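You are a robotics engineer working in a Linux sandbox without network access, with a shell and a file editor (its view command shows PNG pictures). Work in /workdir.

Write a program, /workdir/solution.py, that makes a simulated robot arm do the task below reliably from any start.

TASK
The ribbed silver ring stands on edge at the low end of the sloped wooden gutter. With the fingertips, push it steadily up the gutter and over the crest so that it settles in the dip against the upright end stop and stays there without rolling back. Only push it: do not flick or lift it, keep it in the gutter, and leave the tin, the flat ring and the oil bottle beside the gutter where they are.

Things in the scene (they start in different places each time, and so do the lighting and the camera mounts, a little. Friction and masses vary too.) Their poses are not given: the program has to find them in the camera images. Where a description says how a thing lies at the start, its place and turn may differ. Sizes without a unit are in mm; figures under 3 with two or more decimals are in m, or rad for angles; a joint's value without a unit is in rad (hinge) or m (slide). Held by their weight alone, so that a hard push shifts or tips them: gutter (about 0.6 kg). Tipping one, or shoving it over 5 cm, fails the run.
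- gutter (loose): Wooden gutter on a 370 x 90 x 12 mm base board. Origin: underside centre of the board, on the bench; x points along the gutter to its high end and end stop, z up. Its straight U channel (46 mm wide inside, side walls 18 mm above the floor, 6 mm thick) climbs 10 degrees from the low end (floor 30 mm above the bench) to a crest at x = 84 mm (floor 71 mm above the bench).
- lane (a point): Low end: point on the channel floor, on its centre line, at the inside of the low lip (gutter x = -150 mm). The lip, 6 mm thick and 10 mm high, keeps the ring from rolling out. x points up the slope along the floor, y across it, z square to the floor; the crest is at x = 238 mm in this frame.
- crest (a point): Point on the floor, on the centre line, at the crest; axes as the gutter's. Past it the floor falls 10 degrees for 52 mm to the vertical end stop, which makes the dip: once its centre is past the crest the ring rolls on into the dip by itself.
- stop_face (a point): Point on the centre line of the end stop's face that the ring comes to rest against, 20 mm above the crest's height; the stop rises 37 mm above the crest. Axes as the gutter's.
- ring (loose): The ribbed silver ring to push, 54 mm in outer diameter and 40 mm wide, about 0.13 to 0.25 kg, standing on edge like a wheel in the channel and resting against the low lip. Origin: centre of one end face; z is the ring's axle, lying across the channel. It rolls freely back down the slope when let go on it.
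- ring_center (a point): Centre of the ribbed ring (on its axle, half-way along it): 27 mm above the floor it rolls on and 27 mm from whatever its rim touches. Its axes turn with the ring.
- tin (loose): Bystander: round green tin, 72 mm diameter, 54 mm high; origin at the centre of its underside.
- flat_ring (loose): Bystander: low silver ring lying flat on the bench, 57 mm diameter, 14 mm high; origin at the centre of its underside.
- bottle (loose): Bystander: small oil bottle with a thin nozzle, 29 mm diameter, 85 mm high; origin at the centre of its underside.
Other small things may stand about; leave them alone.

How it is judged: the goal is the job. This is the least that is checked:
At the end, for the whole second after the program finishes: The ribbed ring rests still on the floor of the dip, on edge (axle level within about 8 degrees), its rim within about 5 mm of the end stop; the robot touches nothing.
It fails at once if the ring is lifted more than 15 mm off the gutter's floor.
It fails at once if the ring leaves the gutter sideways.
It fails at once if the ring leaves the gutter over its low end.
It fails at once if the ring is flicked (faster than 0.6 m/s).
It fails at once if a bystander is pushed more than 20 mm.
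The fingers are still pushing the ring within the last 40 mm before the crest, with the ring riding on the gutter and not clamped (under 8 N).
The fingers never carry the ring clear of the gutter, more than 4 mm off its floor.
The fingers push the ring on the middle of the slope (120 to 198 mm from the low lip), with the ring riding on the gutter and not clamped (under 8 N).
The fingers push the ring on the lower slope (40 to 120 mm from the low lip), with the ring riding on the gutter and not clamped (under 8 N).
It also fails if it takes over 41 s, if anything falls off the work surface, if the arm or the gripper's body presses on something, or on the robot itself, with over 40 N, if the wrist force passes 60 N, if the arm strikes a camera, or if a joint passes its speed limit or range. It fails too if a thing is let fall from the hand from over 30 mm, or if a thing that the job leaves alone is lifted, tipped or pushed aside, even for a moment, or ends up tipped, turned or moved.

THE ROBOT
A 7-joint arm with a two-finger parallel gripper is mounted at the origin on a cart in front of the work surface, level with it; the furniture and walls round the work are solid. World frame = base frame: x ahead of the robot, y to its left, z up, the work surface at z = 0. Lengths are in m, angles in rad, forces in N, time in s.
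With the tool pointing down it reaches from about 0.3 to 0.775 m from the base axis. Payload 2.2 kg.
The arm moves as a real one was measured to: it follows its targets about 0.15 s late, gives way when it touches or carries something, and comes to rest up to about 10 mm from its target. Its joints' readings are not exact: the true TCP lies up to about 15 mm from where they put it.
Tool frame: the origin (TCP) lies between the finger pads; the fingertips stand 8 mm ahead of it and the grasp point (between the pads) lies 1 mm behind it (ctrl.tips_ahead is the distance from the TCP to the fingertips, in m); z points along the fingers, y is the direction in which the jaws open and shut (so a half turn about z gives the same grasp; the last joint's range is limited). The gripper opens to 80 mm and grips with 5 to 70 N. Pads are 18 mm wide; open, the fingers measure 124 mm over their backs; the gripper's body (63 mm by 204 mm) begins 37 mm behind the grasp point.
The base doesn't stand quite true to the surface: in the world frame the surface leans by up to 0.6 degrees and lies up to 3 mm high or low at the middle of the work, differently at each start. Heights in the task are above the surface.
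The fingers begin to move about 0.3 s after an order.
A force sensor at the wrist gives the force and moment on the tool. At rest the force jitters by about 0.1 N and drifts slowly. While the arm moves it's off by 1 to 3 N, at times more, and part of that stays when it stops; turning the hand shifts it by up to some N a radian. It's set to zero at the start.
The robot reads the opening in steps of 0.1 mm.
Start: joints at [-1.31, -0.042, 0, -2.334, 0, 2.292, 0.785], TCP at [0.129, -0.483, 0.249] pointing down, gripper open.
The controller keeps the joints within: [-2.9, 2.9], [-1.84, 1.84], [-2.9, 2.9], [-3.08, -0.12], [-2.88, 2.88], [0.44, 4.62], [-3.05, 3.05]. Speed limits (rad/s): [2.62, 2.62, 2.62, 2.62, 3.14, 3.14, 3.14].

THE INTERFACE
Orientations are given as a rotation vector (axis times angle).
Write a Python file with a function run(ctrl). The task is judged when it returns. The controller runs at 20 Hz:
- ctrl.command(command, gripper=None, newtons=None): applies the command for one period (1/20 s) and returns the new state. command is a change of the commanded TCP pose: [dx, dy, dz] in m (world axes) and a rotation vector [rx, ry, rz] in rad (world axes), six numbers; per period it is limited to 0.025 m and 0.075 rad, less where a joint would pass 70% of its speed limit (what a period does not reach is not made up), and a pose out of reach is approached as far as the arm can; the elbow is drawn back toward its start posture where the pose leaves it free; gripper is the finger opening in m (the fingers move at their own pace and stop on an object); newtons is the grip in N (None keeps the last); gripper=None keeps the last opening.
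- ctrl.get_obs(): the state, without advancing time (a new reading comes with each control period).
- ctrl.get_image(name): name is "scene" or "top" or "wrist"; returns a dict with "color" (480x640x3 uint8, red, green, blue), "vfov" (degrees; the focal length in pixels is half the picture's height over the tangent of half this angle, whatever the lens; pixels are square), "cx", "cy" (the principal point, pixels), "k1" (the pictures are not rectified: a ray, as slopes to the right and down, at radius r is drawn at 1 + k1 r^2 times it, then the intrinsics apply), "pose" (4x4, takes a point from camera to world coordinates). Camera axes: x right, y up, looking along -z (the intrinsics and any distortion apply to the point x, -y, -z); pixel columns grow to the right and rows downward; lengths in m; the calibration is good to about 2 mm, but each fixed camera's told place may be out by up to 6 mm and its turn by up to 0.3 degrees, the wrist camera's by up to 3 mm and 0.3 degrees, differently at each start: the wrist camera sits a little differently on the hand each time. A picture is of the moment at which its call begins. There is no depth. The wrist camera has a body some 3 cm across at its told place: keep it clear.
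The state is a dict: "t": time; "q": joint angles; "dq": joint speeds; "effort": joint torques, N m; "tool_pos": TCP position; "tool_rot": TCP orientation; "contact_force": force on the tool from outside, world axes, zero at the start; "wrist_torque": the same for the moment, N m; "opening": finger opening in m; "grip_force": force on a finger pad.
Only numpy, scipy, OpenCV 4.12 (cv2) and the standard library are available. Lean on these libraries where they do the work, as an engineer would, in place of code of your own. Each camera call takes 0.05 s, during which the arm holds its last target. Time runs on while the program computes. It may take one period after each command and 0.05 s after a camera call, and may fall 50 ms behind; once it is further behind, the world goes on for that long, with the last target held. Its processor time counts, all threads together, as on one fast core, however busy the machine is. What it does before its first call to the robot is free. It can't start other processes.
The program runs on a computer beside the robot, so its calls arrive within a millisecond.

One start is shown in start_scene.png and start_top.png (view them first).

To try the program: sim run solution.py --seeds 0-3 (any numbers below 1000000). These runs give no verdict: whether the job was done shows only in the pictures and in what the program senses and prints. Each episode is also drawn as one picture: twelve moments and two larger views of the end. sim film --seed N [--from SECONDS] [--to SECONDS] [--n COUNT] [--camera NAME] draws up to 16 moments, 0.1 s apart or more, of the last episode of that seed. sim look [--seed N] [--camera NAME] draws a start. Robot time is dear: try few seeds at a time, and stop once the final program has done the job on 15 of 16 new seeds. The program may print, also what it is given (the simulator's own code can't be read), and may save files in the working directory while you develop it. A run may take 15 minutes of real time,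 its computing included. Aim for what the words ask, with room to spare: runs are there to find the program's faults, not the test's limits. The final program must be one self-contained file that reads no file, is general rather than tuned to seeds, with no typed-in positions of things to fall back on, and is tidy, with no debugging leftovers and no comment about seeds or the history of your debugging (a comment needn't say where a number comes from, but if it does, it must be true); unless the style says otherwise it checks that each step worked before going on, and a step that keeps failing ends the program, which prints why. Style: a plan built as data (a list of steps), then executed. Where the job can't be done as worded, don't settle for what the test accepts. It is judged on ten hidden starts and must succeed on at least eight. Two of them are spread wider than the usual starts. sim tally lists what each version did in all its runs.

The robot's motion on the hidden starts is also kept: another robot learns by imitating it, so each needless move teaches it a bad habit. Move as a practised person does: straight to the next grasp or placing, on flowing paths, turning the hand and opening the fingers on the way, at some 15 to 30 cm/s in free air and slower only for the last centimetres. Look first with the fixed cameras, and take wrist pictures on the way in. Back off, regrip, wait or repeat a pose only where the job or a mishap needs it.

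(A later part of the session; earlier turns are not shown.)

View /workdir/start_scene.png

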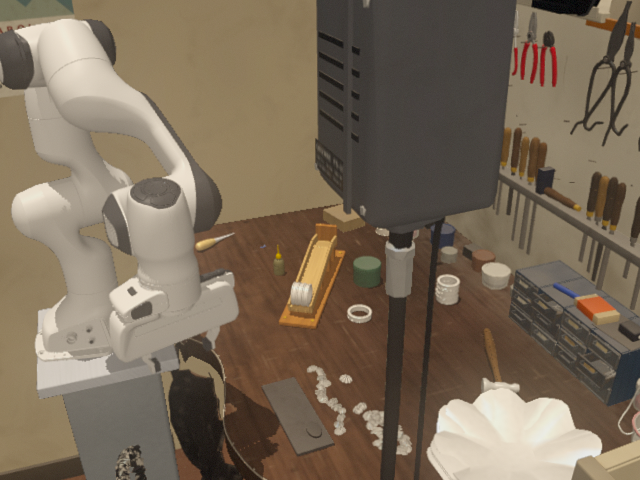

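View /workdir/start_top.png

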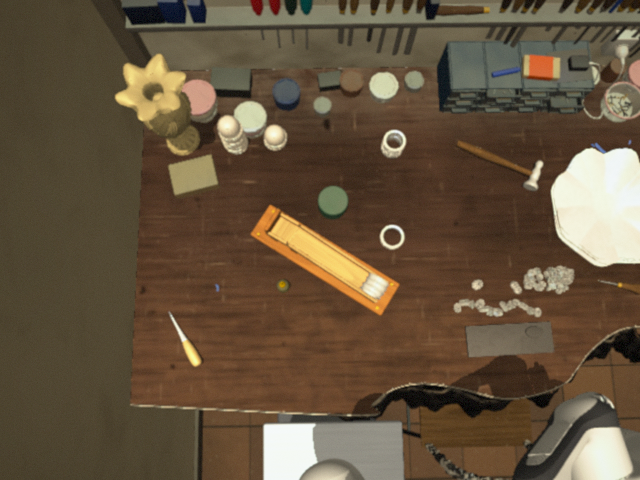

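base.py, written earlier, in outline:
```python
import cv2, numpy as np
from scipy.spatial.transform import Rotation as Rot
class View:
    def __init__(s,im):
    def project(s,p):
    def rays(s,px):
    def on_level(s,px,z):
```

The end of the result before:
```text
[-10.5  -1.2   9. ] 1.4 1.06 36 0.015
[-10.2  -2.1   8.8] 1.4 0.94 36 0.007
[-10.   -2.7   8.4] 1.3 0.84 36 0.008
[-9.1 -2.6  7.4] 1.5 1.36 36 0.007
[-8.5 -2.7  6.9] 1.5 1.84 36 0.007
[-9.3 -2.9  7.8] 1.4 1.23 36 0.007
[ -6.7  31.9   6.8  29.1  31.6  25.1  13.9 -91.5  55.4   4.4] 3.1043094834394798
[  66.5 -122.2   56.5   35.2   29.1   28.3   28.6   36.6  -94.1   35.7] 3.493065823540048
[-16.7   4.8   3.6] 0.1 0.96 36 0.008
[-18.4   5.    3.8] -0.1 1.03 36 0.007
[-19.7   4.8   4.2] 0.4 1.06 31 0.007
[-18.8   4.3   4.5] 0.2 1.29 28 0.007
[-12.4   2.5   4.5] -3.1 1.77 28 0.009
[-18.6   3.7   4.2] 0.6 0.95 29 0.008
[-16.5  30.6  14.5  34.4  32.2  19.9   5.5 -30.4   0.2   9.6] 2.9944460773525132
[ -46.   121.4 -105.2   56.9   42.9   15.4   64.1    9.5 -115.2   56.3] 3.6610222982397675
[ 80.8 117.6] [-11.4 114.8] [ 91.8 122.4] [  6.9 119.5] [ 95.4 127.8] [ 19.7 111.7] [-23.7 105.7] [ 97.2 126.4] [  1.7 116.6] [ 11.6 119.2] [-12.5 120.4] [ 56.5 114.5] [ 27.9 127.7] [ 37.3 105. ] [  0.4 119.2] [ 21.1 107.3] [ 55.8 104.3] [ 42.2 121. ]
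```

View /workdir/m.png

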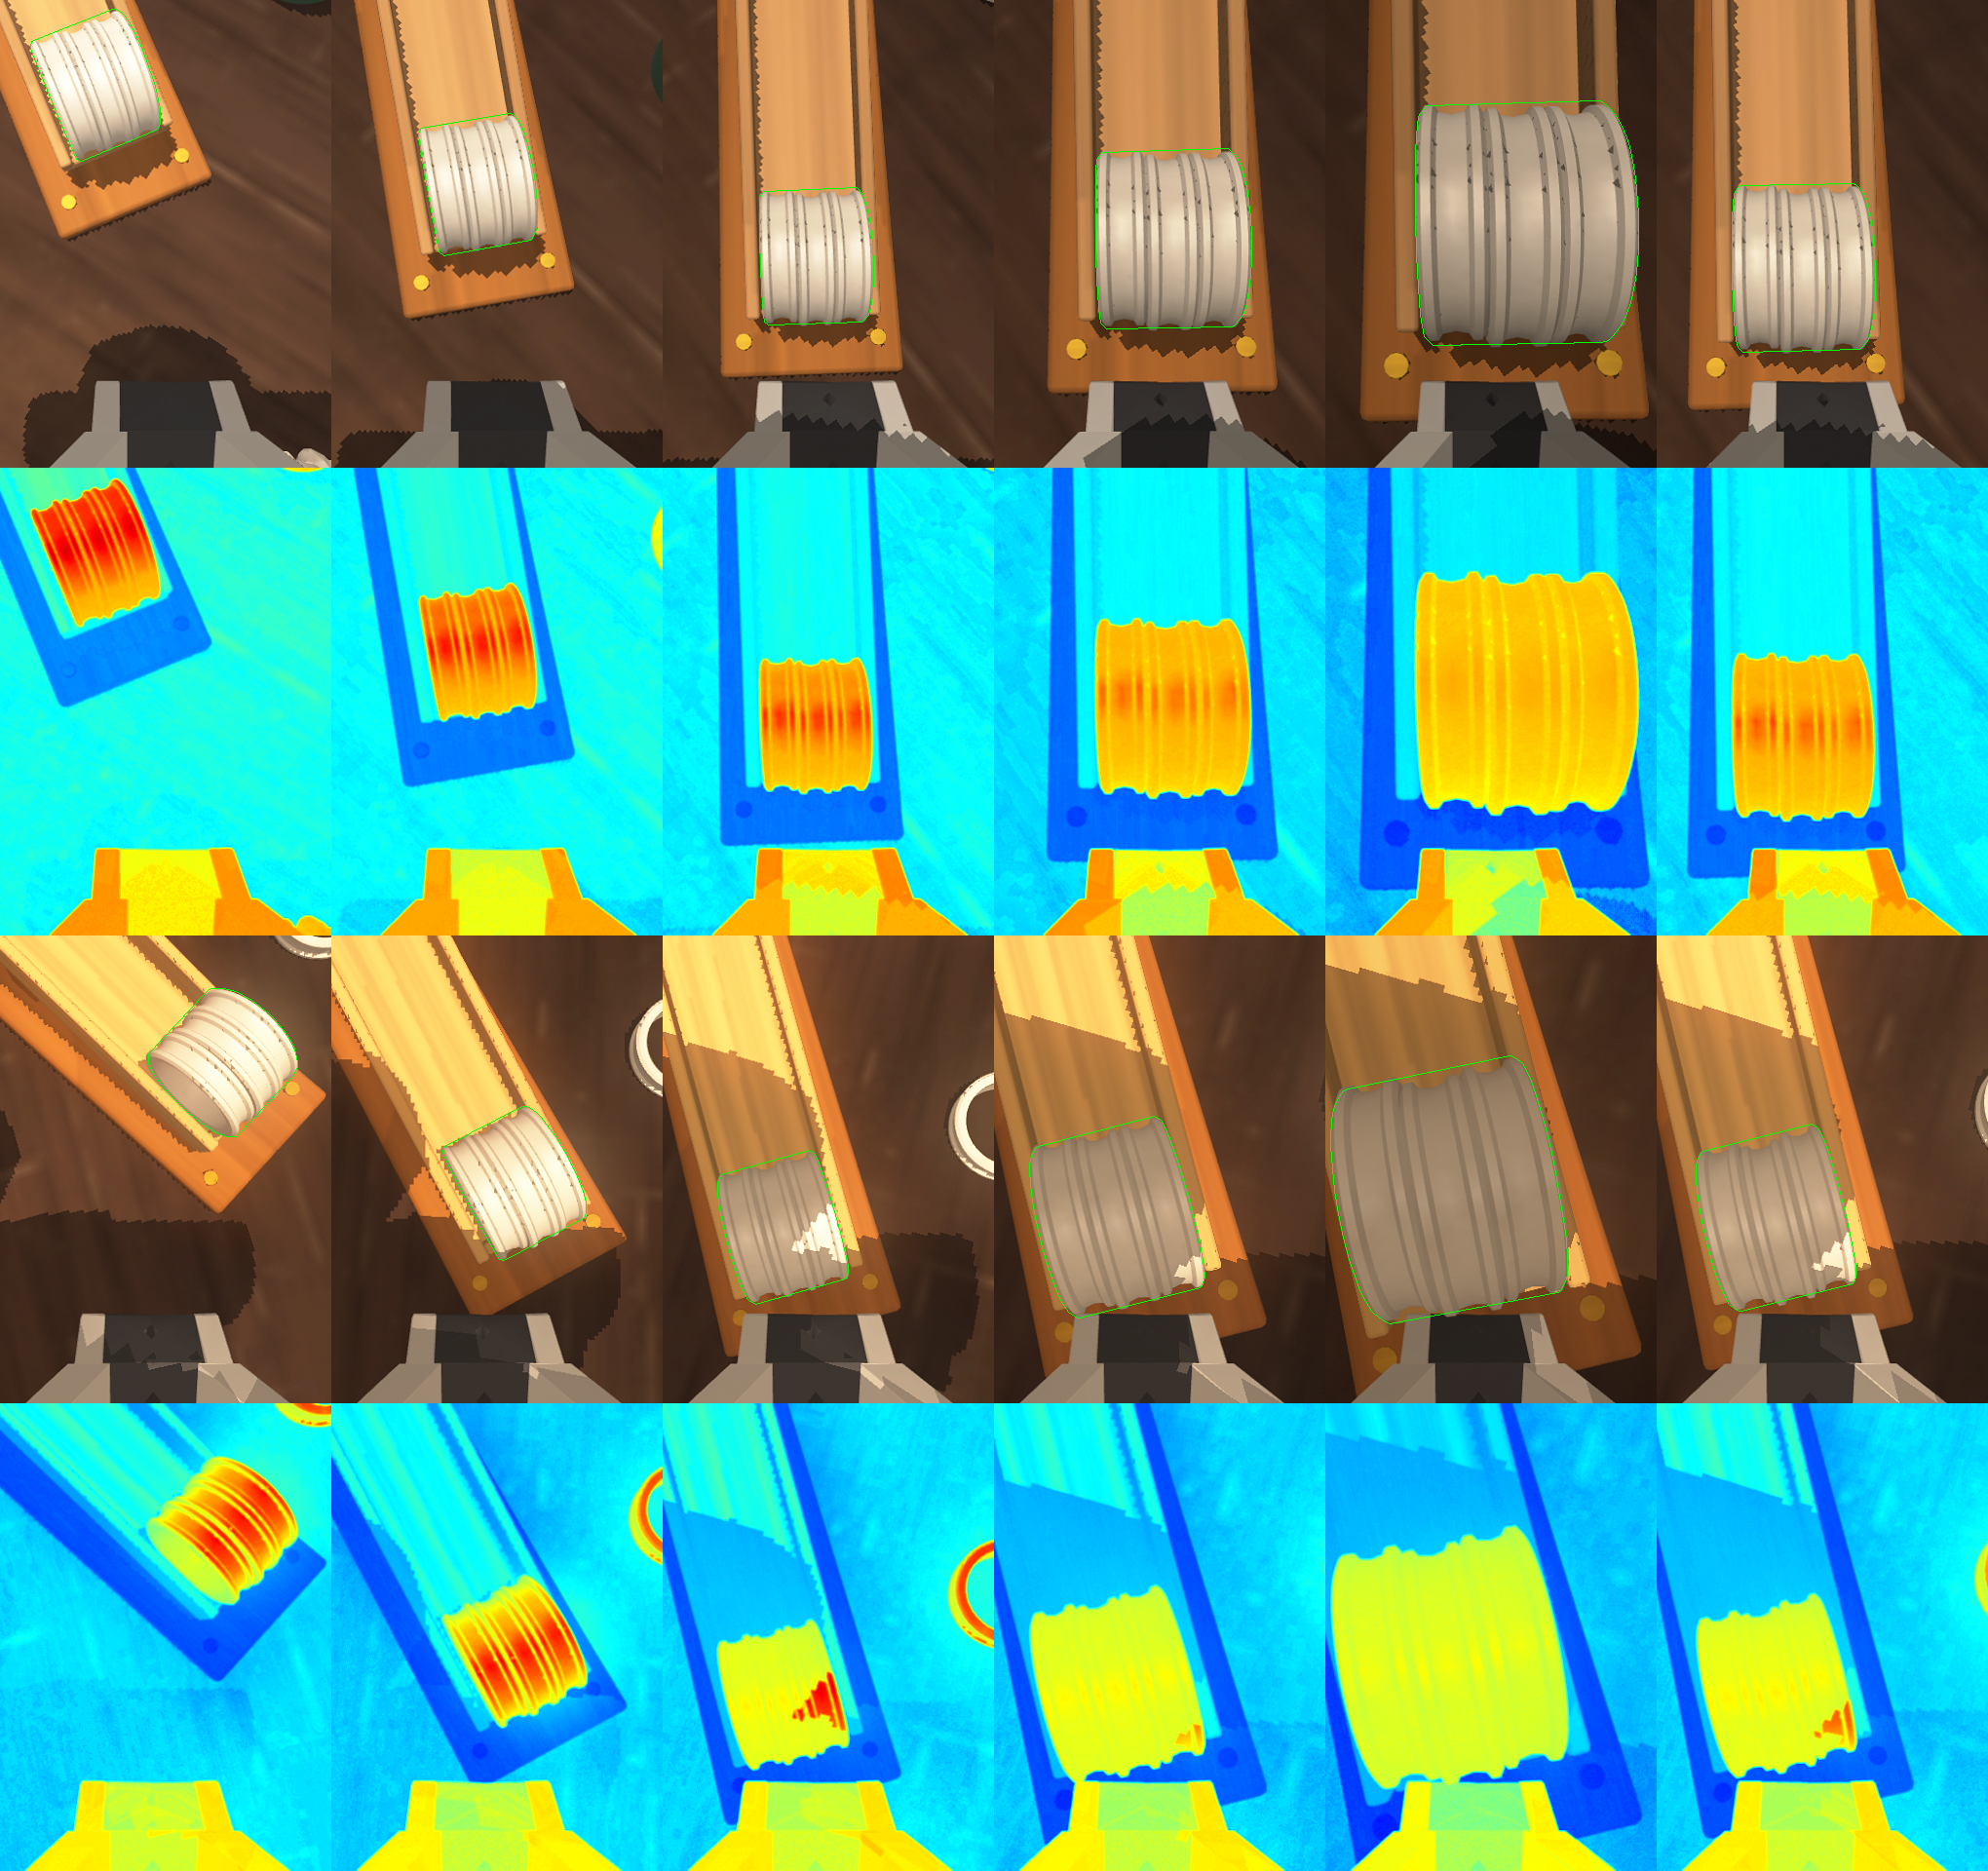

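```bash
cd /workdir; cat > t2.py <<'E'
from base import *
import pickle
np.set_printoptions(precision=1,suppress=True,linewidth=150)
out=[]
for k in (1,2):
  d=pickle.load(open(f'data/p1_{k}.pkl','rb')); row=[]
  for o,im in (d['ims'][0],d['ims'][2]):
    v=View(im); R=Rot.from_rotvec(o['tool_rot']); I=v.rgb.copy(); w=o['opening']/2
    print(v.c,v.k1,v.f,R.inv().apply(v.eye-o['tool_pos'])*1000,w)
    for x in(.009,-.009):
      for y in(-w,w):
        for z in(.008,-.009):
          u=v.project(o['tool_pos']+R.apply([x,y,z])); cv2.circle(I,tuple(u.round().astype(int)),2,(0,255,0) if x>0 else (255,0,0),-1)
    row.append(I[300:])
  out.append(np.hstack(row))
  v=View(d['top']);f=v.rgb.astype(float);y,x=np.nonzero(f[...,2]/(f[...,0]+20)>.55)
  p=Rot.from_euler('z',-d['yaw']).apply(v.on_level(np.c_[x,y],.062)-np.r_[d['ce'],0]);p=p[(abs(p[:,1])<.04)&(abs(p[:,0])<.18)];print(p.mean(0)*1000)
cv2.imwrite('m.png',cv2.resize(np.vstack(out)[...,::-1],None,fx=1.5,fy=1.5))
E
python3 t2.py; for s in 2 3 4 5 6 7 8 9; do sim look --seed $s --camera wrist; done | awk '{print $2}' > l.txt; python3 -c "
import cv2,numpy as np
I=[cv2.imread(l.strip())[320:] for l in open('l.txt')]
cv2.imwrite('m2.png',np.hstack([np.vstack(I[:4]),np.vstack(I[4:])]))"
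```

View /workdir/m.png

View /workdir/m2.png

```text
[326.1 238.1] 0.04124631000565237 508.3890805439337 [ 71.2  -7.6 -83.8] 0.040272999999999996
[326.1 238.1] 0.04124631000565237 508.3890805439337 [ 71.2  -7.6 -83.8] 0.00025749999999999997
[-136.    -1.1   62. ]
[326.1 238.1] 0.04124631000565237 508.3890805439337 [ 71.2  -7.5 -83.8] 0.040272999999999996
[326.1 238.1] 0.04124631000565237 508.3890805439337 [ 71.2  -7.6 -83.8] 0.00025749999999999997
[-135.1   -1.1   62. ]
```

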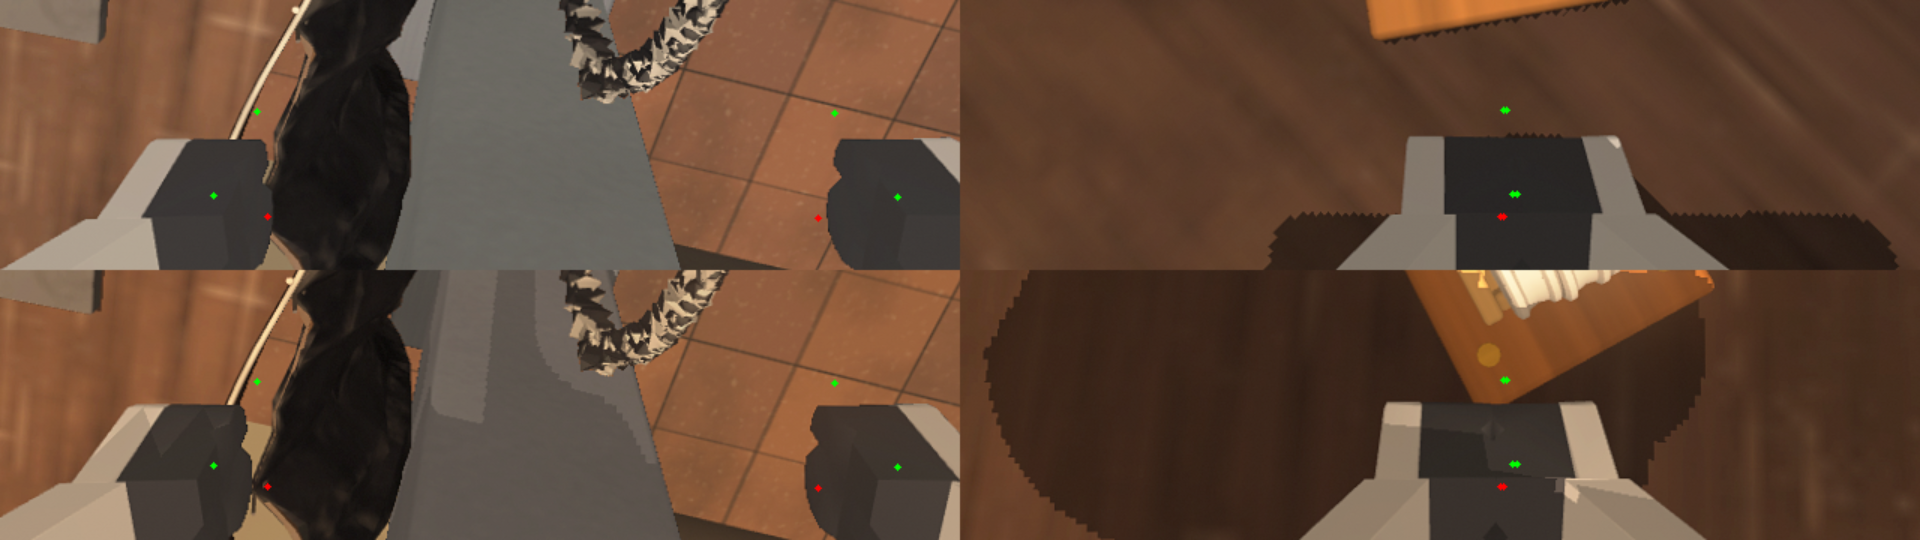

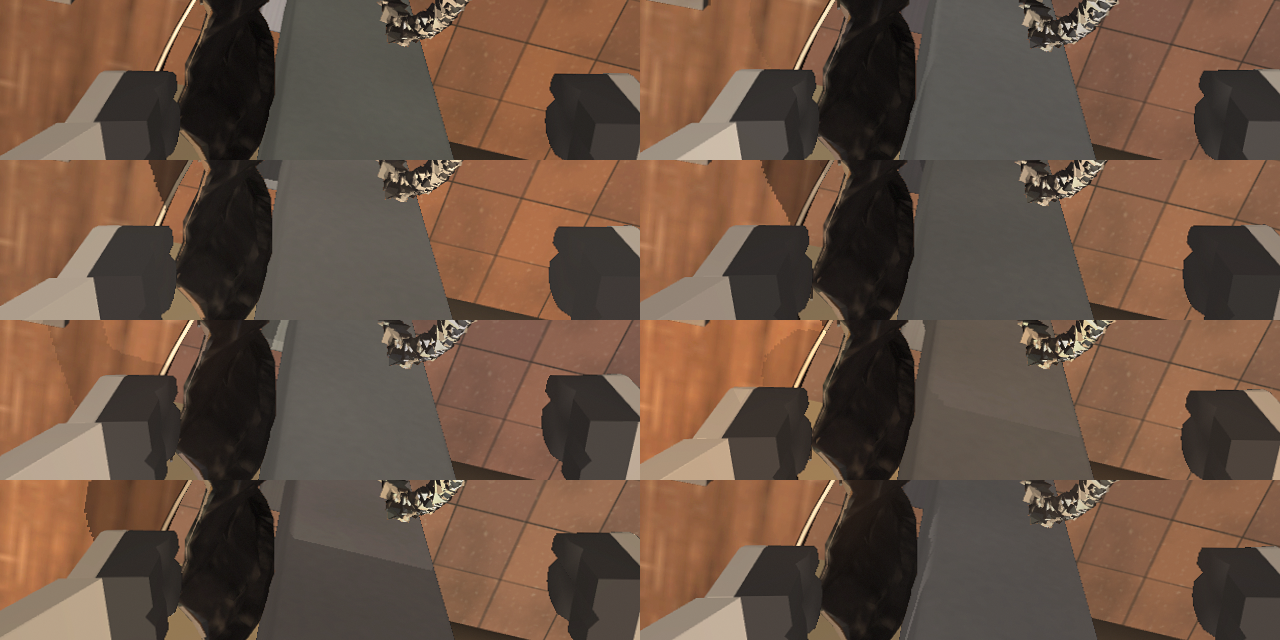

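```bash
cd /workdir; cat > solution.py <<'E'
"""Push the ribbed ring up the gutter and over the crest into the dip.

The top camera finds the gutter. The shut fingertips come in behind the ring,
leaning back so that they meet it below its axle, where it rolls easily. The
wrist camera measures the ring on the way, which cancels the error of the joint
readings. The plan is a list of steps, each a path and a check.

Paths are in the lane frame: origin on the channel floor at the low lip, x up
the slope, y across it, z square to the floor. Units are m, rad, s and N.
"""
from collections import deque, namedtuple

import cv2
import numpy as np
from scipy.interpolate import BPoly
from scipy.optimize import least_squares
from scipy.spatial.transform import Rotation

# Gutter and ring.
BOARD_SIZE = np.array([0.370, 0.090])
BOARD_TOP = 0.012
SLOPE = np.radians(10)
LANE_ORIGIN = np.array([-0.150, 0.0, 0.030])  # in the gutter's frame
RING_RADIUS = 0.027
RING_WIDTH = 0.040
RING_AT_LIP = 0.021     # lane x of the ring's centre: resting against the lip,
RING_AT_CREST = 0.243   # balanced on the crest,
RING_AT_STOP = 0.266    # and resting against the end stop
RING_PLAY = 0.003       # sideways, in the channel

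# The push.
LEAN = np.radians(30)   # of the fingers, back from the vertical
TIPS_OVER_LIP = 0.019   # height of the fingertips above the floor
TIPS_ON_SLOPE = 0.014
TIPS_TO_RING = 0.034    # from the fingertips to the ring's centre when touching
AIR_SPEED = 0.28
PUSH_SPEED = 0.08
TOUCH_SPEED = 0.035
FORCE_LIMIT = 15.0

# The arm.
PERIOD = 0.05
LAG = 0.15
ACCELERATION = 0.6
MAX_SHIFT = 0.024       # per period
MAX_TURN = 0.074        # per period
TURN_RATE = 1.35
TURN_RAMP = 0.2         # share of a turn spent speeding up, and slowing down


class Failure(Exception):
    """The job cannot go on; the message says why."""


def limited(vector, length):
    return vector * min(1.0, length / max(np.linalg.norm(vector), 1e-12))


# ------------------------------------------------------------------ seeing

class View:
    """A picture with its camera model."""

    def __init__(self, image):
        self.rgb = image["color"]
        self.focal = self.rgb.shape[0] / 2 / np.tan(np.radians(image["vfov"]) / 2)
        self.centre = np.array([image["cx"], image["cy"]])
        self.k1 = image["k1"]
        pose = np.asarray(image["pose"])
        self.axes = pose[:3, :3] * [1, -1, -1]
        self.eye = pose[:3, 3]

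    def project(self, points):
        local = (points - self.eye) @ self.axes
        slopes = local[..., :2] / np.maximum(local[..., 2:], 1e-3)
        stretch = 1 + self.k1 * (slopes ** 2).sum(-1, keepdims=True)
        return self.centre + self.focal * slopes * stretch

    def on_level(self, pixels, height):
        """World points at the given height that are seen at these pixels."""
        drawn = (np.reshape(pixels, (-1, 1, 2)) - self.centre) / self.focal
        slopes = cv2.undistortPoints(drawn, np.eye(3), np.array([self.k1, 0, 0, 0]))[:, 0]
        rays = np.c_[slopes, np.ones(len(slopes))] @ self.axes.T
        return self.eye + rays * (height - self.eye[2]) / rays[:, 2:]

    def paleness(self):
        """Blue over red: high on silver and low on wood, lit or shaded."""
        rgb = cv2.blur(self.rgb, (3, 3)).astype(np.float32)
        return rgb[..., 2] / (rgb[..., 0] + 20)


class Lane:
    """The lane frame of a gutter with this centre and heading."""

    def __init__(self, centre, yaw):
        self.yaw = yaw
        self.axes = Rotation.from_euler("ZY", [yaw, -SLOPE]).as_matrix()
        self.origin = np.r_[centre, 0] + Rotation.from_euler("z", yaw).apply(LANE_ORIGIN)

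    def to_world(self, points):
        return self.origin + np.asarray(points) @ self.axes.T

    def from_world(self, points):
        return (points - self.origin) @ self.axes


def outlines(mask, min_area):
    """Convex outlines of the sizeable blobs of a mask."""
    mask = cv2.morphologyEx(mask.astype(np.uint8), cv2.MORPH_OPEN, np.ones((3, 3), np.uint8))
    mask = cv2.morphologyEx(mask, cv2.MORPH_CLOSE, np.ones((5, 5), np.uint8))
    contours, _ = cv2.findContours(mask, cv2.RETR_EXTERNAL, cv2.CHAIN_APPROX_SIMPLE)
    return [cv2.convexHull(c)[:, 0] for c in contours if cv2.contourArea(c) >= min_area]


def find_lane(view):
    """The lane from the top view: an orange board with the ring at its low end."""
    rgb = cv2.GaussianBlur(view.rgb, (0, 0), 0.8)
    hue = cv2.cvtColor(rgb, cv2.COLOR_RGB2HSV)[..., 0]
    orange = cv2.subtract(rgb[..., 0], rgb[..., 2]) * ((hue > 8) & (hue < 35))
    paleness = view.paleness()
    best, least_misfit = None, 0.035
    for level in range(50, 140, 10):
        for outline in outlines(orange > level, 1500):
            points = view.on_level(outline, BOARD_TOP)[:, :2]
            centre, size, angle = cv2.minAreaRect(points.astype(np.float32))
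            misfit = np.abs(np.sort(size)[::-1] - BOARD_SIZE).sum()
            if misfit >= least_misfit:
                continue
            yaw = np.radians(angle if size[0] > size[1] else angle + 90)
            lanes = [Lane(centre, yaw), Lane(centre, yaw - np.pi)]
            spots = [view.project(lane.to_world([RING_AT_LIP, 0, RING_RADIUS])) for lane in lanes]
            pale = [np.median(cv2.getRectSubPix(paleness, (9, 9), tuple(spot))) for spot in spots]
            if np.ptp(pale) > 0.15:
                best, least_misfit = lanes[np.argmax(pale)], misfit
    return best


def find_ring(view, guess, yaw, last_row):
    """The ring's centre near a guess, from its outline above last_row, or None.

    The outline's extent in many directions is matched with that of the ring's
    two bevelled rims. Several thresholds are tried and the best fit is kept.
    """
    angles = np.linspace(0, 2 * np.pi, 64, endpoint=False)
    circle = np.c_[np.cos(angles), np.zeros_like(angles), np.sin(angles)]
    directions = circle[::2, ::2]
    bevel = [(RING_RADIUS - 0.0004, RING_WIDTH / 2 - 0.0015), (RING_RADIUS - 0.0015, RING_WIDTH / 2)]
    rims = np.vstack([circle * r + [0, side * y, 0] for r, y in bevel for side in (-1, 1)])

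    def drawn(pose):
        return view.project(Rotation.from_rotvec([0, 0, pose[3]]).apply(rims) + pose[:3])

    def mismatch(pose, used, extents):
        return (drawn(pose) @ used.T).max(0) - extents

    start = np.r_[guess, yaw]
    area = cv2.contourArea(cv2.convexHull(drawn(start).astype(np.float32)))
    spot = tuple(view.project(guess))
    paleness = view.paleness()[:last_row]
    corner = np.array(paleness.shape[::-1]) - 2
    best, least_misfit = None, 0.02
    for level in (0.44, 0.51, 0.58, 0.66):
        blobs = outlines(paleness > level, 0.3 * area)
        blobs = [b for b in blobs if cv2.contourArea(b) < 1.8 * area]
        if not blobs:
            continue
        outline = max(blobs, key=lambda b: cv2.pointPolygonTest(b, spot, True))
        extents = outline @ directions.T
        extremes = outline[extents.argmax(0)]
        uncut = ((extremes > 1) & (extremes < corner)).all(1)
        if uncut.sum() < 0.45 * len(directions):
            continue
        fit = least_squares(mismatch, start, args=(directions[uncut], extents.max(0)[uncut] + 0.5),
                            x_scale=[1e-3, 1e-3, 1e-3, 0.02], method="lm", ftol=1e-3, max_nfev=40)
        misfit = np.sqrt(np.mean(fit.fun ** 2) / area)
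        if misfit < least_misfit and np.linalg.norm(fit.x[:3] - guess) < 0.045:
            best, least_misfit = fit.x[:3], misfit
    return best


# ------------------------------------------------------------------ moving

class Arm:
    """Follows fingertip poses, making up for the arm's shortfall as it goes."""

    def __init__(self, ctrl):
        self.ctrl = ctrl
        self.obs = ctrl.get_obs()
        self.target = (self.position, self.rotation)
        window = 2 * round(LAG / PERIOD)
        self.sent = deque([self.target] * window, maxlen=window)
        self.position_trim = np.zeros(3)
        self.rotation_trim = np.zeros(3)
        self.force = np.zeros(3)

    @property
    def time(self):
        return self.obs["t"]

    @property
    def position(self):
        return np.array(self.obs["tool_pos"])

    @property
    def rotation(self):
        return Rotation.from_rotvec(self.obs["tool_rot"])

    @property
    def tips(self):
        return self.position + self.rotation.apply([0, 0, self.ctrl.tips_ahead])

    def move(self, tips, rotation):
        """Head for this pose for one period, with the fingers shut."""
        position = tips - rotation.apply([0, 0, self.ctrl.tips_ahead]) + self.position_trim
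        rotation = Rotation.from_rotvec(self.rotation_trim) * rotation
        shift = limited(position - self.target[0], MAX_SHIFT)
        turn = limited((rotation * self.target[1].inv()).as_rotvec(), MAX_TURN)
        self.target = (self.target[0] + shift, Rotation.from_rotvec(turn) * self.target[1])
        self._update(self.ctrl.command(np.r_[shift, turn], gripper=0.0, newtons=10.0))

    def wrist_view(self):
        """A wrist picture, and the row below which the fingers may be in it."""
        view = View(self.ctrl.get_image("wrist"))
        finger_row = view.project(self.tips + self.rotation.apply([0.013, 0, 0]))[1]
        self._update(self.ctrl.get_obs())
        return view, int(finger_row)

    def _update(self, obs):
        self.sent.extend([self.target] * round((obs["t"] - self.time) / PERIOD))
        self.obs = obs
        due = list(self.sent)[:-1]
        short_shift = np.mean([position for position, _ in due], axis=0) - self.position
        short_turn = (due[len(due) // 2][1] * self.rotation.inv()).as_rotvec()
        self.position_trim = limited(0.7 * self.position_trim + 0.3 * short_shift, 0.025)
        self.rotation_trim = limited(0.85 * self.rotation_trim + 0.15 * short_turn, 0.15)
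        self.force = 0.6 * self.force + 0.4 * np.asarray(obs["contact_force"])


# A step: the control points of the fingertips' Bezier path; its entry, top and
# exit speeds; the distances before its end at which to look at the ring; the
# Job method that takes those sightings; and the one that checks the result.
Step = namedtuple("Step", "name path speeds looks on_sight check")


def timed_path(path, speeds):
    """Times, points and distances to go along a Bezier path, braking gently."""
    entry, top, exit_ = speeds
    points = BPoly(np.array(path, float)[:, None], [0, 1])(np.linspace(0, 1, 400))
    pieces = np.linalg.norm(np.diff(points, axis=0), axis=1)
    done = np.r_[0, np.cumsum(pieces)]
    to_go = done[-1] - done
    braking = exit_ + 2.0 * to_go if exit_ > 0 else np.sqrt(2 * ACCELERATION * to_go)
    speed = np.minimum(np.minimum(np.sqrt(entry ** 2 + 2 * ACCELERATION * done), braking), top)
    return np.r_[0, np.cumsum(2 * pieces / (speed[1:] + speed[:-1]))], points, to_go


def turn_progress(phase):
    """Share of a turn made at this share of its time, with ramps at both ends."""
    phase = np.clip(phase, 0, 1)
    ramps = max(TURN_RAMP - phase, 0) ** 2 - max(phase - 1 + TURN_RAMP, 0) ** 2
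    return (phase - TURN_RAMP / 2 + ramps / (2 * TURN_RAMP)) / (1 - TURN_RAMP)


class Job:
    """Carries out steps, and keeps track of where the lane and the ring are."""

    def __init__(self, arm, lane):
        self.arm, self.lane = arm, lane
        self.offset = np.zeros(3)        # of the lane as the wrist camera finds it
        self.eased_offset = np.zeros(3)
        self.sightings = []              # (ring, fingertips) in the present step
        self.clock = 0.0                 # time into the present step

        # The hand turns until its camera is ahead of the fingers, over the ring,
        # by way of the middle of the last joint's range.
        hand_x = arm.rotation.apply([1, 0, 0])
        self.start_yaw = np.arctan2(hand_x[1], hand_x[0])
        middle = np.pi / 4
        self.turn = (lane.yaw - middle + np.pi) % (2 * np.pi) - np.pi + middle - self.start_yaw
        self.turn_start = arm.time
        self.turn_time = np.hypot(self.turn, LEAN) / (TURN_RATE * (1 - TURN_RAMP))

    @property
    def tips(self):
        return self.lane.from_world(self.arm.tips) - self.offset

    def hand_rotation(self):
        share = turn_progress((self.arm.time + PERIOD - self.turn_start) / self.turn_time)
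        return Rotation.from_euler("ZYX", [self.start_yaw + share * self.turn, -share * LEAN, np.pi])

    def execute(self, step):
        times, points, to_go = timed_path(step.path, step.speeds)
        looks = deque(np.interp(step.looks, to_go[::-1], times[::-1]))
        self.sightings = []
        while self.clock < times[-1]:
            self.clock += PERIOD
            look = bool(looks) and self.clock >= looks[0]
            # A picture holds the target for a second period: aim between the two.
            aim = self.clock + (PERIOD / 2 if look else 0)
            point = np.array([np.interp(aim, times, axis) for axis in points.T])
            point[0] += step.speeds[2] * max(aim - times[-1], 0)
            self.eased_offset += 0.25 * (self.offset - self.eased_offset)
            self.arm.move(self.lane.to_world(point + self.eased_offset), self.hand_rotation())
            if np.linalg.norm(self.arm.force) > FORCE_LIMIT:
                raise Failure("the hand is pressing on something")
            if look:
                looks.popleft()
                step.on_sight(self)
                self.clock += PERIOD
        self.clock = self.clock - times[-1] if step.speeds[2] > 0 else 0.0
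        step.check(self)

    def sight_ring(self, expected_x):
        """The ring's centre in the lane frame, from a wrist picture, or None."""
        tips = self.tips
        view, finger_row = self.arm.wrist_view()
        guess = self.lane.to_world(self.offset + [expected_x, 0, RING_RADIUS])
        centre = find_ring(view, guess, self.lane.yaw, finger_row)
        if centre is None:
            return None
        ring = self.lane.from_world(centre) - self.offset
        self.sightings.append((ring, tips))
        return ring

    def sight_at_lip(self):
        """The resting ring tells where the lane begins."""
        ring = self.sight_ring(RING_AT_LIP)
        if ring is not None:
            self.offset += ring - [RING_AT_LIP, 0, RING_RADIUS]

    def sight_on_slope(self):
        """The rolling ring tells the floor's height and the channel's line."""
        ring = self.sight_ring(self.tips[0] + TIPS_TO_RING)
        if ring is not None:
            self.offset += limited((ring - [0, 0, RING_RADIUS]) * [0, 0.3, 0.6], RING_PLAY)

    def sight_in_dip(self):
        self.sight_ring(RING_AT_STOP)

    def last_sighting(self, look_again):
        for _ in range(3):
            if not self.sightings:
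                look_again()
        if not self.sightings:
            raise Failure("the wrist camera does not see the ring where it should be")
        return self.sightings[-1]

    def check_behind_ring(self):
        self.last_sighting(self.sight_at_lip)
        if abs(self.tips[1]) > 0.012 or abs(self.tips[2] - TIPS_OVER_LIP) > 0.012:
            raise Failure("the fingertips are not in line with the ring")

    def check_ring_at_tips(self):
        ring, tips = self.last_sighting(self.sight_on_slope)
        if abs(ring[0] - tips[0] - TIPS_TO_RING) > 0.015:
            raise Failure("the ring is not at the fingertips")

    def check_past_crest(self):
        pass

    def check_in_dip(self):
        ring, _ = self.last_sighting(self.sight_in_dip)
        if ring[0] < (RING_AT_CREST + RING_AT_STOP) / 2:
            raise Failure("the ring did not stay in the dip")


def make_plan(job):
    behind = np.array([RING_AT_LIP - TIPS_TO_RING - 0.008, 0, TIPS_OVER_LIP])
    past_lip = np.array([0.010, 0, TIPS_OVER_LIP])
    lowered = np.array([0.050, 0, TIPS_ON_SLOPE])
    near_crest = np.array([RING_AT_CREST - 0.010 - TIPS_TO_RING, 0, TIPS_ON_SLOPE])
    over_crest = near_crest + [0.020, 0, 0]
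    ahead = np.array([0.010, 0, 0])

    way_in = [job.tips, behind + [-0.030, 0, 0.150], behind + [-0.040, 0, 0.010], behind - 2 * ahead, behind]
    # The reach lasts long enough for the hand's turn to end before the descent does.
    for reach_speed in np.linspace(AIR_SPEED, 0.12, 9):
        reach_time = timed_path(way_in, (0, reach_speed, TOUCH_SPEED))[0][-1]
        if reach_time > job.turn_time + 1.0:
            break
    job.turn_time = max(job.turn_time, reach_time - 1.2)

    return [
        Step("reach in behind the ring", way_in,
             (0, reach_speed, TOUCH_SPEED), (0.100, 0.055, 0.025), Job.sight_at_lip, Job.check_behind_ring),
        Step("ease the ring off the lip", [behind, past_lip],
             (TOUCH_SPEED, TOUCH_SPEED, TOUCH_SPEED), (0.003,), Job.sight_on_slope, Job.check_ring_at_tips),
        Step("settle into the push", [past_lip, past_lip + ahead, lowered - 2 * ahead, lowered],
             (TOUCH_SPEED, PUSH_SPEED, PUSH_SPEED), (0.008,), Job.sight_on_slope, Job.check_ring_at_tips),
        Step("push it up the slope", [lowered, near_crest],
             (PUSH_SPEED, PUSH_SPEED, TOUCH_SPEED), (0.105, 0.055, 0.005), Job.sight_on_slope, Job.check_ring_at_tips),
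        Step("ease it over the crest", [near_crest, over_crest],
             (TOUCH_SPEED, TOUCH_SPEED, 0), (0.0,), Job.sight_in_dip, Job.check_past_crest),
        Step("draw the hand away", [over_crest, over_crest + [-0.025, 0, 0.020], over_crest + [-0.020, 0, 0.080]],
             (0, 0.2, 0), (0.0,), Job.sight_in_dip, Job.check_in_dip),
    ]


def locate_gutter(ctrl):
    for _ in range(3):
        lane = find_lane(View(ctrl.get_image("top")))
        if lane is not None:
            return lane
    raise Failure("the top camera shows no gutter with a ring at its low end")


def run(ctrl):
    doing = "find the gutter"
    try:
        lane = locate_gutter(ctrl)
        job = Job(Arm(ctrl), lane)
        for step in make_plan(job):
            doing = step.name
            job.execute(step)
    except Failure as reason:
        print(f"Stopped, could not {doing}: {reason}.")
    else:
        print("The ring rests in the dip.")
E
cat > harness.txt <<'E'

import pickle, os, time
_run=run; _sr=Job.sight_ring; _ex=Job.execute; _mv=Arm.move; _fr=find_ring
LOG=[];IMS=[];J=[]
def find_ring(*a):
    t=time.process_time(); r=_fr(*a); IMS.append((vars(a[0]),a[1:],r,time.process_time()-t)); return r
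def sr(s,x):
    tp=s.tips; r=_sr(s,x); print('  t %.2f'%s.arm.time,'ring',None if r is None else r*1000,'tips',tp*1000,'rel',None if r is None else (r-tp)*1000,'off',s.offset*1000,'%.0fms'%(IMS[-1][3]*1000)); return r
def ex(s,st):
    J[:]=[s]; print(st.name,round(s.arm.time,2)); _ex(s,st)
def mv(s,t,r):
    _mv(s,t,r); j=J[0]; LOG.append(np.r_[s.time,j.lane.from_world(t)-j.offset,j.tips,s.obs['contact_force']@j.lane.axes,(s.rotation*r.inv()).as_rotvec()@j.lane.axes,s.tips,s.obs['q']])
Job.sight_ring=sr;Job.execute=ex;Arm.move=mv
def run(ctrl):
    np.set_printoptions(precision=1,suppress=True,linewidth=150)
    a=ctrl.get_image('scene'); _run(ctrl); b=ctrl.get_image('scene')
    n=len(os.listdir('data')); print('file',n,'yaw',np.degrees(J[0].lane.yaw),J[0].lane.origin*1000)
    pickle.dump(dict(log=np.array(LOG),ims=IMS,a=a,b=b),open('data/d_%d.pkl'%n,'wb'))
E
cat > show.py <<'E'
import pickle,sys,numpy as np,cv2
np.set_printoptions(precision=1,suppress=True,linewidth=170)
d=pickle.load(open(f'data/d_{sys.argv[1]}.pkl','rb'));L=d['log']
v=np.linalg.norm(np.gradient(L[:,13:16],L[:,0],axis=0),axis=1)
k=int(sys.argv[2])
for l,s in zip(L[::k],v[::k]): print('%.2f'%l[0],l[1:4]*1000,l[4:7]*1000,'F',l[7:10],'rot',np.degrees(l[10:13]),'v %.0f'%(s*1000))
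I=[i[0]['rgb'] for i in d['ims']]+[d['b']['color']]
I+=[I[0]*0]*(-len(I)%4)
cv2.imwrite('m.png',cv2.resize(np.vstack([np.hstack(I[j:j+4]) for j in range(0,len(I),4)])[...,::-1],None,fx=.7,fy=.7))
E
cat solution.py harness.txt > dev.py; sim run dev.py --seeds 0; python3 show.py 3 2
```

View /workdir/m.png

```text
seed 0: ran (9.7 s)
  peaks (forces smoothed over 0.04 s; joint_speed as a share of its limit): {'wrist_N': 1.99, 'joint_speed': 0.54}
  printed:
    reach in behind the ring 0.1
      t 2.55 ring [10.7 -0.4 34.2] tips [-98.5  15.8 106. ] rel [109.2 -16.3 -71.8] off [0. 0. 0.] 10ms
      t 2.80 ring [22.2 -0.9 25. ] tips [-61.3   8.1  66.5] rel [ 83.5  -8.9 -41.4] off [-10.3  -0.4   7.2] 12ms
      t 3.05 ring [21.4 -0.1 29.4] tips [-50.2   2.2  40.5] rel [ 71.6  -2.3 -11.1] off [-9.1 -1.3  5.3] 7ms
    ease the ring off the lip 3.45
      t 4.30 ring [34.8  0.3 27.1] tips [ 2.2 -0.5 17.8] rel [32.7  0.9  9.3] off [-8.7 -1.4  7.6] 5ms
    settle into the push 4.35
      t 4.80 ring [65.4  1.4 28.3] tips [32.8  1.  17.9] rel [32.5  0.4 10.4] off [-8.7 -1.3  7.7] 6ms
    push it up the slope 4.85
      t 5.45 ring [114.9   0.8  26.7] tips [83.2  0.3 13.7] rel [31.7  0.5 13.1] off [-8.7 -0.8  8.5] 4ms
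      t 6.10 ring [166.6   0.8  28. ] tips [134.9   0.3  14.2] rel [31.7  0.5 13.9] off [-8.7 -0.6  8.3] 6ms
      t 6.80 ring [220.    0.6  27.6] tips [188.5   0.1  13.9] rel [31.4  0.4 13.8] off [-8.7 -0.4  8.9] 8ms
    ease it over the crest 6.85
      t 7.50 ring [247.5   0.4  26.9] tips [215.5   0.2  14.1] rel [32.   0.2 12.8] off [-8.7 -0.2  9.3] 11ms
    draw the hand away 7.5
      t 8.35 ring [268.6  -0.5  22.7] tips [203.   -1.7  98.7] rel [ 65.6   1.2 -76. ] off [-8.7 -0.2  9.3] 6ms
    The ring rests in the dip.
    file 3 yaw 55.22939682006836 [ 508.4 -138.5   30. ]
seed 0 drawn, picture: /workdir/pics/film_4_0.png
1 run
0.15 [-453.1  115.4  293.5] [-454.7  115.9  294. ] F [ 0.   0.  -0.1] rot [ 0.1 -0.1 -0.2] v 0
0.25 [-448.3  114.   292. ] [-454.5  115.8  293.9] F [-0.3  0.1  0.2] rot [ 0.1 -0.4 -2. ] v 12
0.35 [-437.4  110.9  288.6] [-452.1  114.8  292.4] F [0.4 1.1 0.9] rot [ 0.3 -0.9 -5.1] v 57
0.45 [-421.1  106.2  283.2] [-444.8  111.5  288.2] F [-0.5  0.2  1.2] rot [ 1.  -1.6 -8.5] v 125
0.55 [-402.8  100.9  277. ] [-431.7  105.   281.7] F [-0.9  0.6 -1.8] rot [  1.6  -1.9 -11.7] v 189
0.65 [-384.6   95.7  270.6] [-413.3   97.9  274.8] F [ 0.8  1.2 -0.4] rot [  2.1  -1.5 -13.5] v 220
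0.75 [-366.5   90.5  263.9] [-392.7   92.6  269.2] F [-2.3  1.   1.3] rot [  2.1  -1.1 -14. ] v 211
0.85 [-348.5   85.3  256.9] [-373.3   90.1  264.9] F [-1.2 -0.9  0.5] rot [  1.9  -0.6 -14. ] v 192
0.95 [-330.6   80.1  249.7] [-355.    88.4  260.5] F [-1.9  0.6 -0.7] rot [  1.5  -0.2 -13.6] v 190
1.05 [-312.8   75.   242.1] [-337.    85.7  254.6] F [0.1 1.  0.6] rot [  1.2   0.4 -13.1] v 193
1.15 [-295.1   69.9  234.3] [-319.4   81.7  247.3] F [ 0.2  0.2 -0.1] rot [  0.8   0.8 -12.7] v 197
1.25 [-277.6   64.8  226.1] [-301.8   76.9  239.7] F [-0.8  1.1 -0.4] rot [  0.6   1.2 -12.2] v 197
1.35 [-260.2   59.8  217.6] [-283.8   72.5  233.4] F [-0.3  2.2 -2.4] rot [  0.2   1.5 -11.9] v 196
1.45 [-243.    54.8  208.7] [-266.1   67.6  227.1] F [-2.3 -0.8  1. ] rot [ -0.4   1.9 -11.6] v 191
1.55 [-226.    49.9  199.4] [-249.8   63.4  218.1] F [-0.1  1.7  0.4] rot [ -1.    2.5 -11.5] v 191
1.65 [-209.2   45.   189.7] [-234.8   58.3  207.2] F [0.1 1.2 1.4] rot [ -1.7   3.4 -11.5] v 198
1.75 [-192.6   40.2  179.5] [-218.9   52.2  195.7] F [-0.4  1.6 -0.8] rot [ -2.1   4.  -11.5] v 207
1.85 [-176.4   35.5  168.8] [-202.7   45.3  185.1] F [-1.1 -0.5 -1. ] rot [ -2.2   4.2 -11.3] v 201
1.95 [-160.5   31.   157.6] [-187.1   38.7  175.2] F [-0.6 -1.4 -0.9] rot [ -2.1   3.9 -10. ] v 193
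2.05 [-145.    26.5  145.8] [-171.8   32.8  164.8] F [-0.2 -1.2  0.2] rot [-1.8  3.2 -7.4] v 199
2.15 [-129.9   22.2  133.4] [-155.9   27.3  152.8] F [-1.6  1.2 -0.7] rot [-1.4  2.3 -4.4] v 213
2.25 [-115.3   18.   120.4] [-139.4   22.5  139.3] F [-1.  -0.9  1. ] rot [-0.8  1.4 -1.2] v 221
2.35 [-101.3   14.1  106.7] [-122.7   18.8  125.1] F [-1.3 -0.3 -0.9] rot [-0.2  0.5  1.4] v 220
2.45 [-87.9  10.5  92.2] [-105.9   17.   112.1] F [-0.5  0.8 -1. ] rot [ 0.7 -0.6  2.6] v 201
2.60 [-61.9   6.   64.2] [-74.9  13.   86. ] F [-2.1 -0.3 -0.2] rot [ 0.9 -1.3  2.7] v 180
2.70 [-55.7   3.7  53.3] [-64.8   9.8  72.9] F [-0.6  0.6 -1.2] rot [ 0.8 -1.2  2.5] v 155
2.85 [-47.8   2.2  40.3] [-57.    5.8  55.9] F [-1.5 -0.9  0.2] rot [ 0.5 -0.8  1.6] v 130
2.95 [-42.7   1.1  32.3] [-52.6   3.4  45.2] F [-1.1 -0.4  0. ] rot [ 0.5 -0.7  1.2] v 110
3.10 [-35.5   0.4  22. ] [-44.7   0.5  29.8] F [-0.   0.  -0.4] rot [ 0.3 -0.6  0.6] v 95
3.20 [-30.5   0.2  19.6] [-39.1  -0.6  23.6] F [-2.2  0.  -0.5] rot [ 0.2 -0.5  0.6] v 74
3.30 [-25.8   0.1  18.7] [-33.5  -1.4  20.1] F [-1.7 -0.3 -0.7] rot [-0.  -0.4  0.6] v 60
3.40 [-21.8   0.1  18.7] [-28.3  -1.7  18.9] F [-1.8  0.1  0.1] rot [-0.3 -0.4  0.8] v 48
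3.50 [-18.3   0.   18.8] [-24.1  -1.9  18.7] F [-1.  -0.  -0.7] rot [-0.5 -0.4  1. ] v 37
3.60 [-14.8   0.   18.9] [-20.7  -1.9  18.6] F [-1.7  0.6 -0.9] rot [-0.5 -0.4  1. ] v 33
3.70 [-11.3   0.   18.9] [-17.3  -1.7  18.5] F [-1.8 -0.  -0.1] rot [-0.5 -0.4  0.9] v 35
3.80 [-7.8  0.  19. ] [-13.6  -1.4  18.3] F [-1.6 -0.3  0.1] rot [-0.4 -0.4  0.6] v 39
3.90 [-4.3  0.  19. ] [-9.7 -1.1 18.1] F [-2.4 -0.1 -0.6] rot [-0.3 -0.3  0.4] v 37
4.00 [-0.8  0.  19. ] [-6.4 -1.  17.9] F [-2.2  0.8 -0.1] rot [-0.3 -0.2  0.2] v 31
4.10 [ 2.7  0.  19. ] [-3.3 -0.8 17.8] F [-2.3 -0.2  0.1] rot [-0.3 -0.2 -0. ] v 33
4.20 [ 6.2  0.  19. ] [ 0.2 -0.6 17.8] F [-2.2 -0.5  0.5] rot [-0.2 -0.2 -0.2] v 37
4.35 [11.5 -0.1 19. ] [ 6.3 -0.7 17.9] F [-2.4 -0.2 -0.5] rot [-0.2 -0.3 -0.3] v 40
4.45 [19.6 -0.  17.8] [10.1 -0.7 18. ] F [-2.   0.  -0.6] rot [-0.1 -0.3 -0.3] v 42
4.55 [27.4 -0.  16.3] [15.5 -0.5 18.1] F [-1.7 -0.1 -0.7] rot [-0.1 -0.3 -0.4] v 70
4.65 [35.3 -0.  15. ] [23.7  0.1 18.1] F [-2.1 -0.5 -0.3] rot [-0.1 -0.4 -0.3] v 89
4.75 [45.3 -0.  14.1] [32.8  1.  17.9] F [-2.9 -0.1  0.8] rot [-0.1 -0.3 -0.2] v 90
4.90 [55.3 -0.2 13.6] [45.3  1.4 17.1] F [-2.  -0.8  0.4] rot [-0.2 -0.2 -0.2] v 70
5.00 [63.3 -0.1 13.8] [51.8  1.3 17.1] F [-2.2 -0.6  0.3] rot [-0.2 -0.1 -0.2] v 66
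5.10 [71.3 -0.1 13.9] [58.7  1.  16.4] F [-2.8  0.9 -0.7] rot [-0.1 -0.1 -0.2] v 73
5.20 [79.3 -0.  13.9] [66.3  0.8 15.3] F [-3.2 -0.6 -0.5] rot [-0.  -0.1 -0.1] v 81
5.30 [87.3 -0.  14. ] [74.6  0.5 14.3] F [-2.3 -0.7 -0.4] rot [ 0.  -0.  -0.1] v 85
5.40 [97.3 -0.  14. ] [83.2  0.3 13.7] F [-2.   1.  -1.1] rot [ 0.1 -0.  -0. ] v 85
5.55 [107.3  -0.1  14.1] [95.6 -0.3 13.8] F [-1.5  0.2  0.9] rot [0.1 0.  0. ] v 75
5.65 [115.3  -0.1  14. ] [102.9  -0.3  14. ] F [-2.3  0.5  0.5] rot [0.1 0.1 0. ] v 75
5.75 [123.3  -0.   14. ] [110.6  -0.1  14.2] F [-2.5 -0.5  0.5] rot [0.1 0.1 0. ] v 79
5.85 [131.3  -0.   14. ] [118.6   0.   14.3] F [-2.3 -0.3 -0.1] rot [0.1 0.1 0. ] v 82
5.95 [139.3  -0.   14. ] [126.8   0.2  14.3] F [-1.5 -0.9  0.5] rot [0.1 0.1 0. ] v 82
6.05 [149.3  -0.   14. ] [134.9   0.3  14.2] F [-2.   0.1  0.2] rot [0.1 0.1 0. ] v 82
6.20 [159.3  -0.1  13.7] [147.1   0.   13.4] F [-2.1  0.2  0.5] rot [0.1 0.1 0.1] v 75
6.30 [167.3  -0.1  13.8] [154.5  -0.1  13.4] F [-3.4  0.2  0.3] rot [0.1 0.1 0. ] v 77
6.40 [175.3  -0.   13.9] [162.5  -0.1  13.6] F [-2.4  0.2 -0.6] rot [0.1 0.1 0. ] v 82
6.50 [182.7  -0.   13.9] [170.8  -0.   13.9] F [-2.9  0.8 -0.2] rot [0.1 0.1 0. ] v 82
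6.60 [188.8  -0.   14. ] [178.8   0.1  14. ] F [-2.6  0.2  0. ] rot [0.1 0.1 0. ] v 76
6.70 [193.9  -0.   14. ] [185.7   0.2  14. ] F [-1.2 -0.9  0.5] rot [0.1 0.1 0. ] v 61
6.85 [199.7  -0.1  13.7] [193.3  -0.2  13.2] F [-1.4 -0.5  0.6] rot [ 0.1  0.2 -0. ] v 41
6.95 [203.2  -0.1  13.8] [196.7  -0.5  13. ] F [-2.1  0.3  0.4] rot [ 0.1  0.2 -0. ] v 32
7.05 [206.7  -0.   13.9] [200.   -0.7  13.1] F [-2.5 -0.2  0.4] rot [ 0.1  0.2 -0.1] v 35
7.15 [210.2  -0.   13.9] [203.8  -0.7  13.5] F [-1.4  0.1  0.6] rot [ 0.1  0.1 -0. ] v 40
7.25 [213.7  -0.   14. ] [207.8  -0.4  13.9] F [-2.   0.4 -0.6] rot [ 0.1  0.1 -0. ] v 41
7.35 [217.2  -0.   14. ] [211.8  -0.   14.1] F [-1.7 -0.4  0.5] rot [ 0.1  0.1 -0. ] v 38
7.45 [219.  -0.  14.] [215.5   0.2  14.1] F [-1.4  0.5 -0. ] rot [ 0.1  0.1 -0. ] v 35
7.60 [216.7  -0.   16. ] [219.6   0.2  13.8] F [-0.9  0.2 -0.4] rot [ 0.   0.1 -0. ] v 10
7.70 [210.8  -0.   22.7] [219.4  -0.3  13.7] F [-1.2  0.5 -0.5] rot [-0.1  0.1 -0.1] v 13
7.80 [203.9  -0.   36. ] [217.5  -2.1  14.2] F [-0.2  1.  -0.8] rot [-0.2  0.1 -0.3] v 53
7.90 [199.4  -0.   55.1] [212.4  -8.   19.1] F [ 0.1  1.  -1.1] rot [-0.7  0.1 -0.8] v 136
8.00 [198.2  -0.   73.5] [206.2 -15.4  33.6] F [-2.9  0.1 -1.6] rot [-1.6 -0.1 -1.2] v 208
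8.10 [198.5  -0.   86.2] [203.3 -17.2  57.3] F [-1.7 -0.9  0.4] rot [-1.9 -0.5 -0.9] v 258
8.20 [198.9  -0.   92.9] [203.2 -11.8  82.3] F [-1.5  0.9  1.5] rot [-1.7 -0.9 -0.4] v 232
8.30 [199.  -0.  94.] [203.   -1.7  98.7] F [-1.  -0.8  1.9] rot [-1.2 -0.7 -0. ] v 170
```

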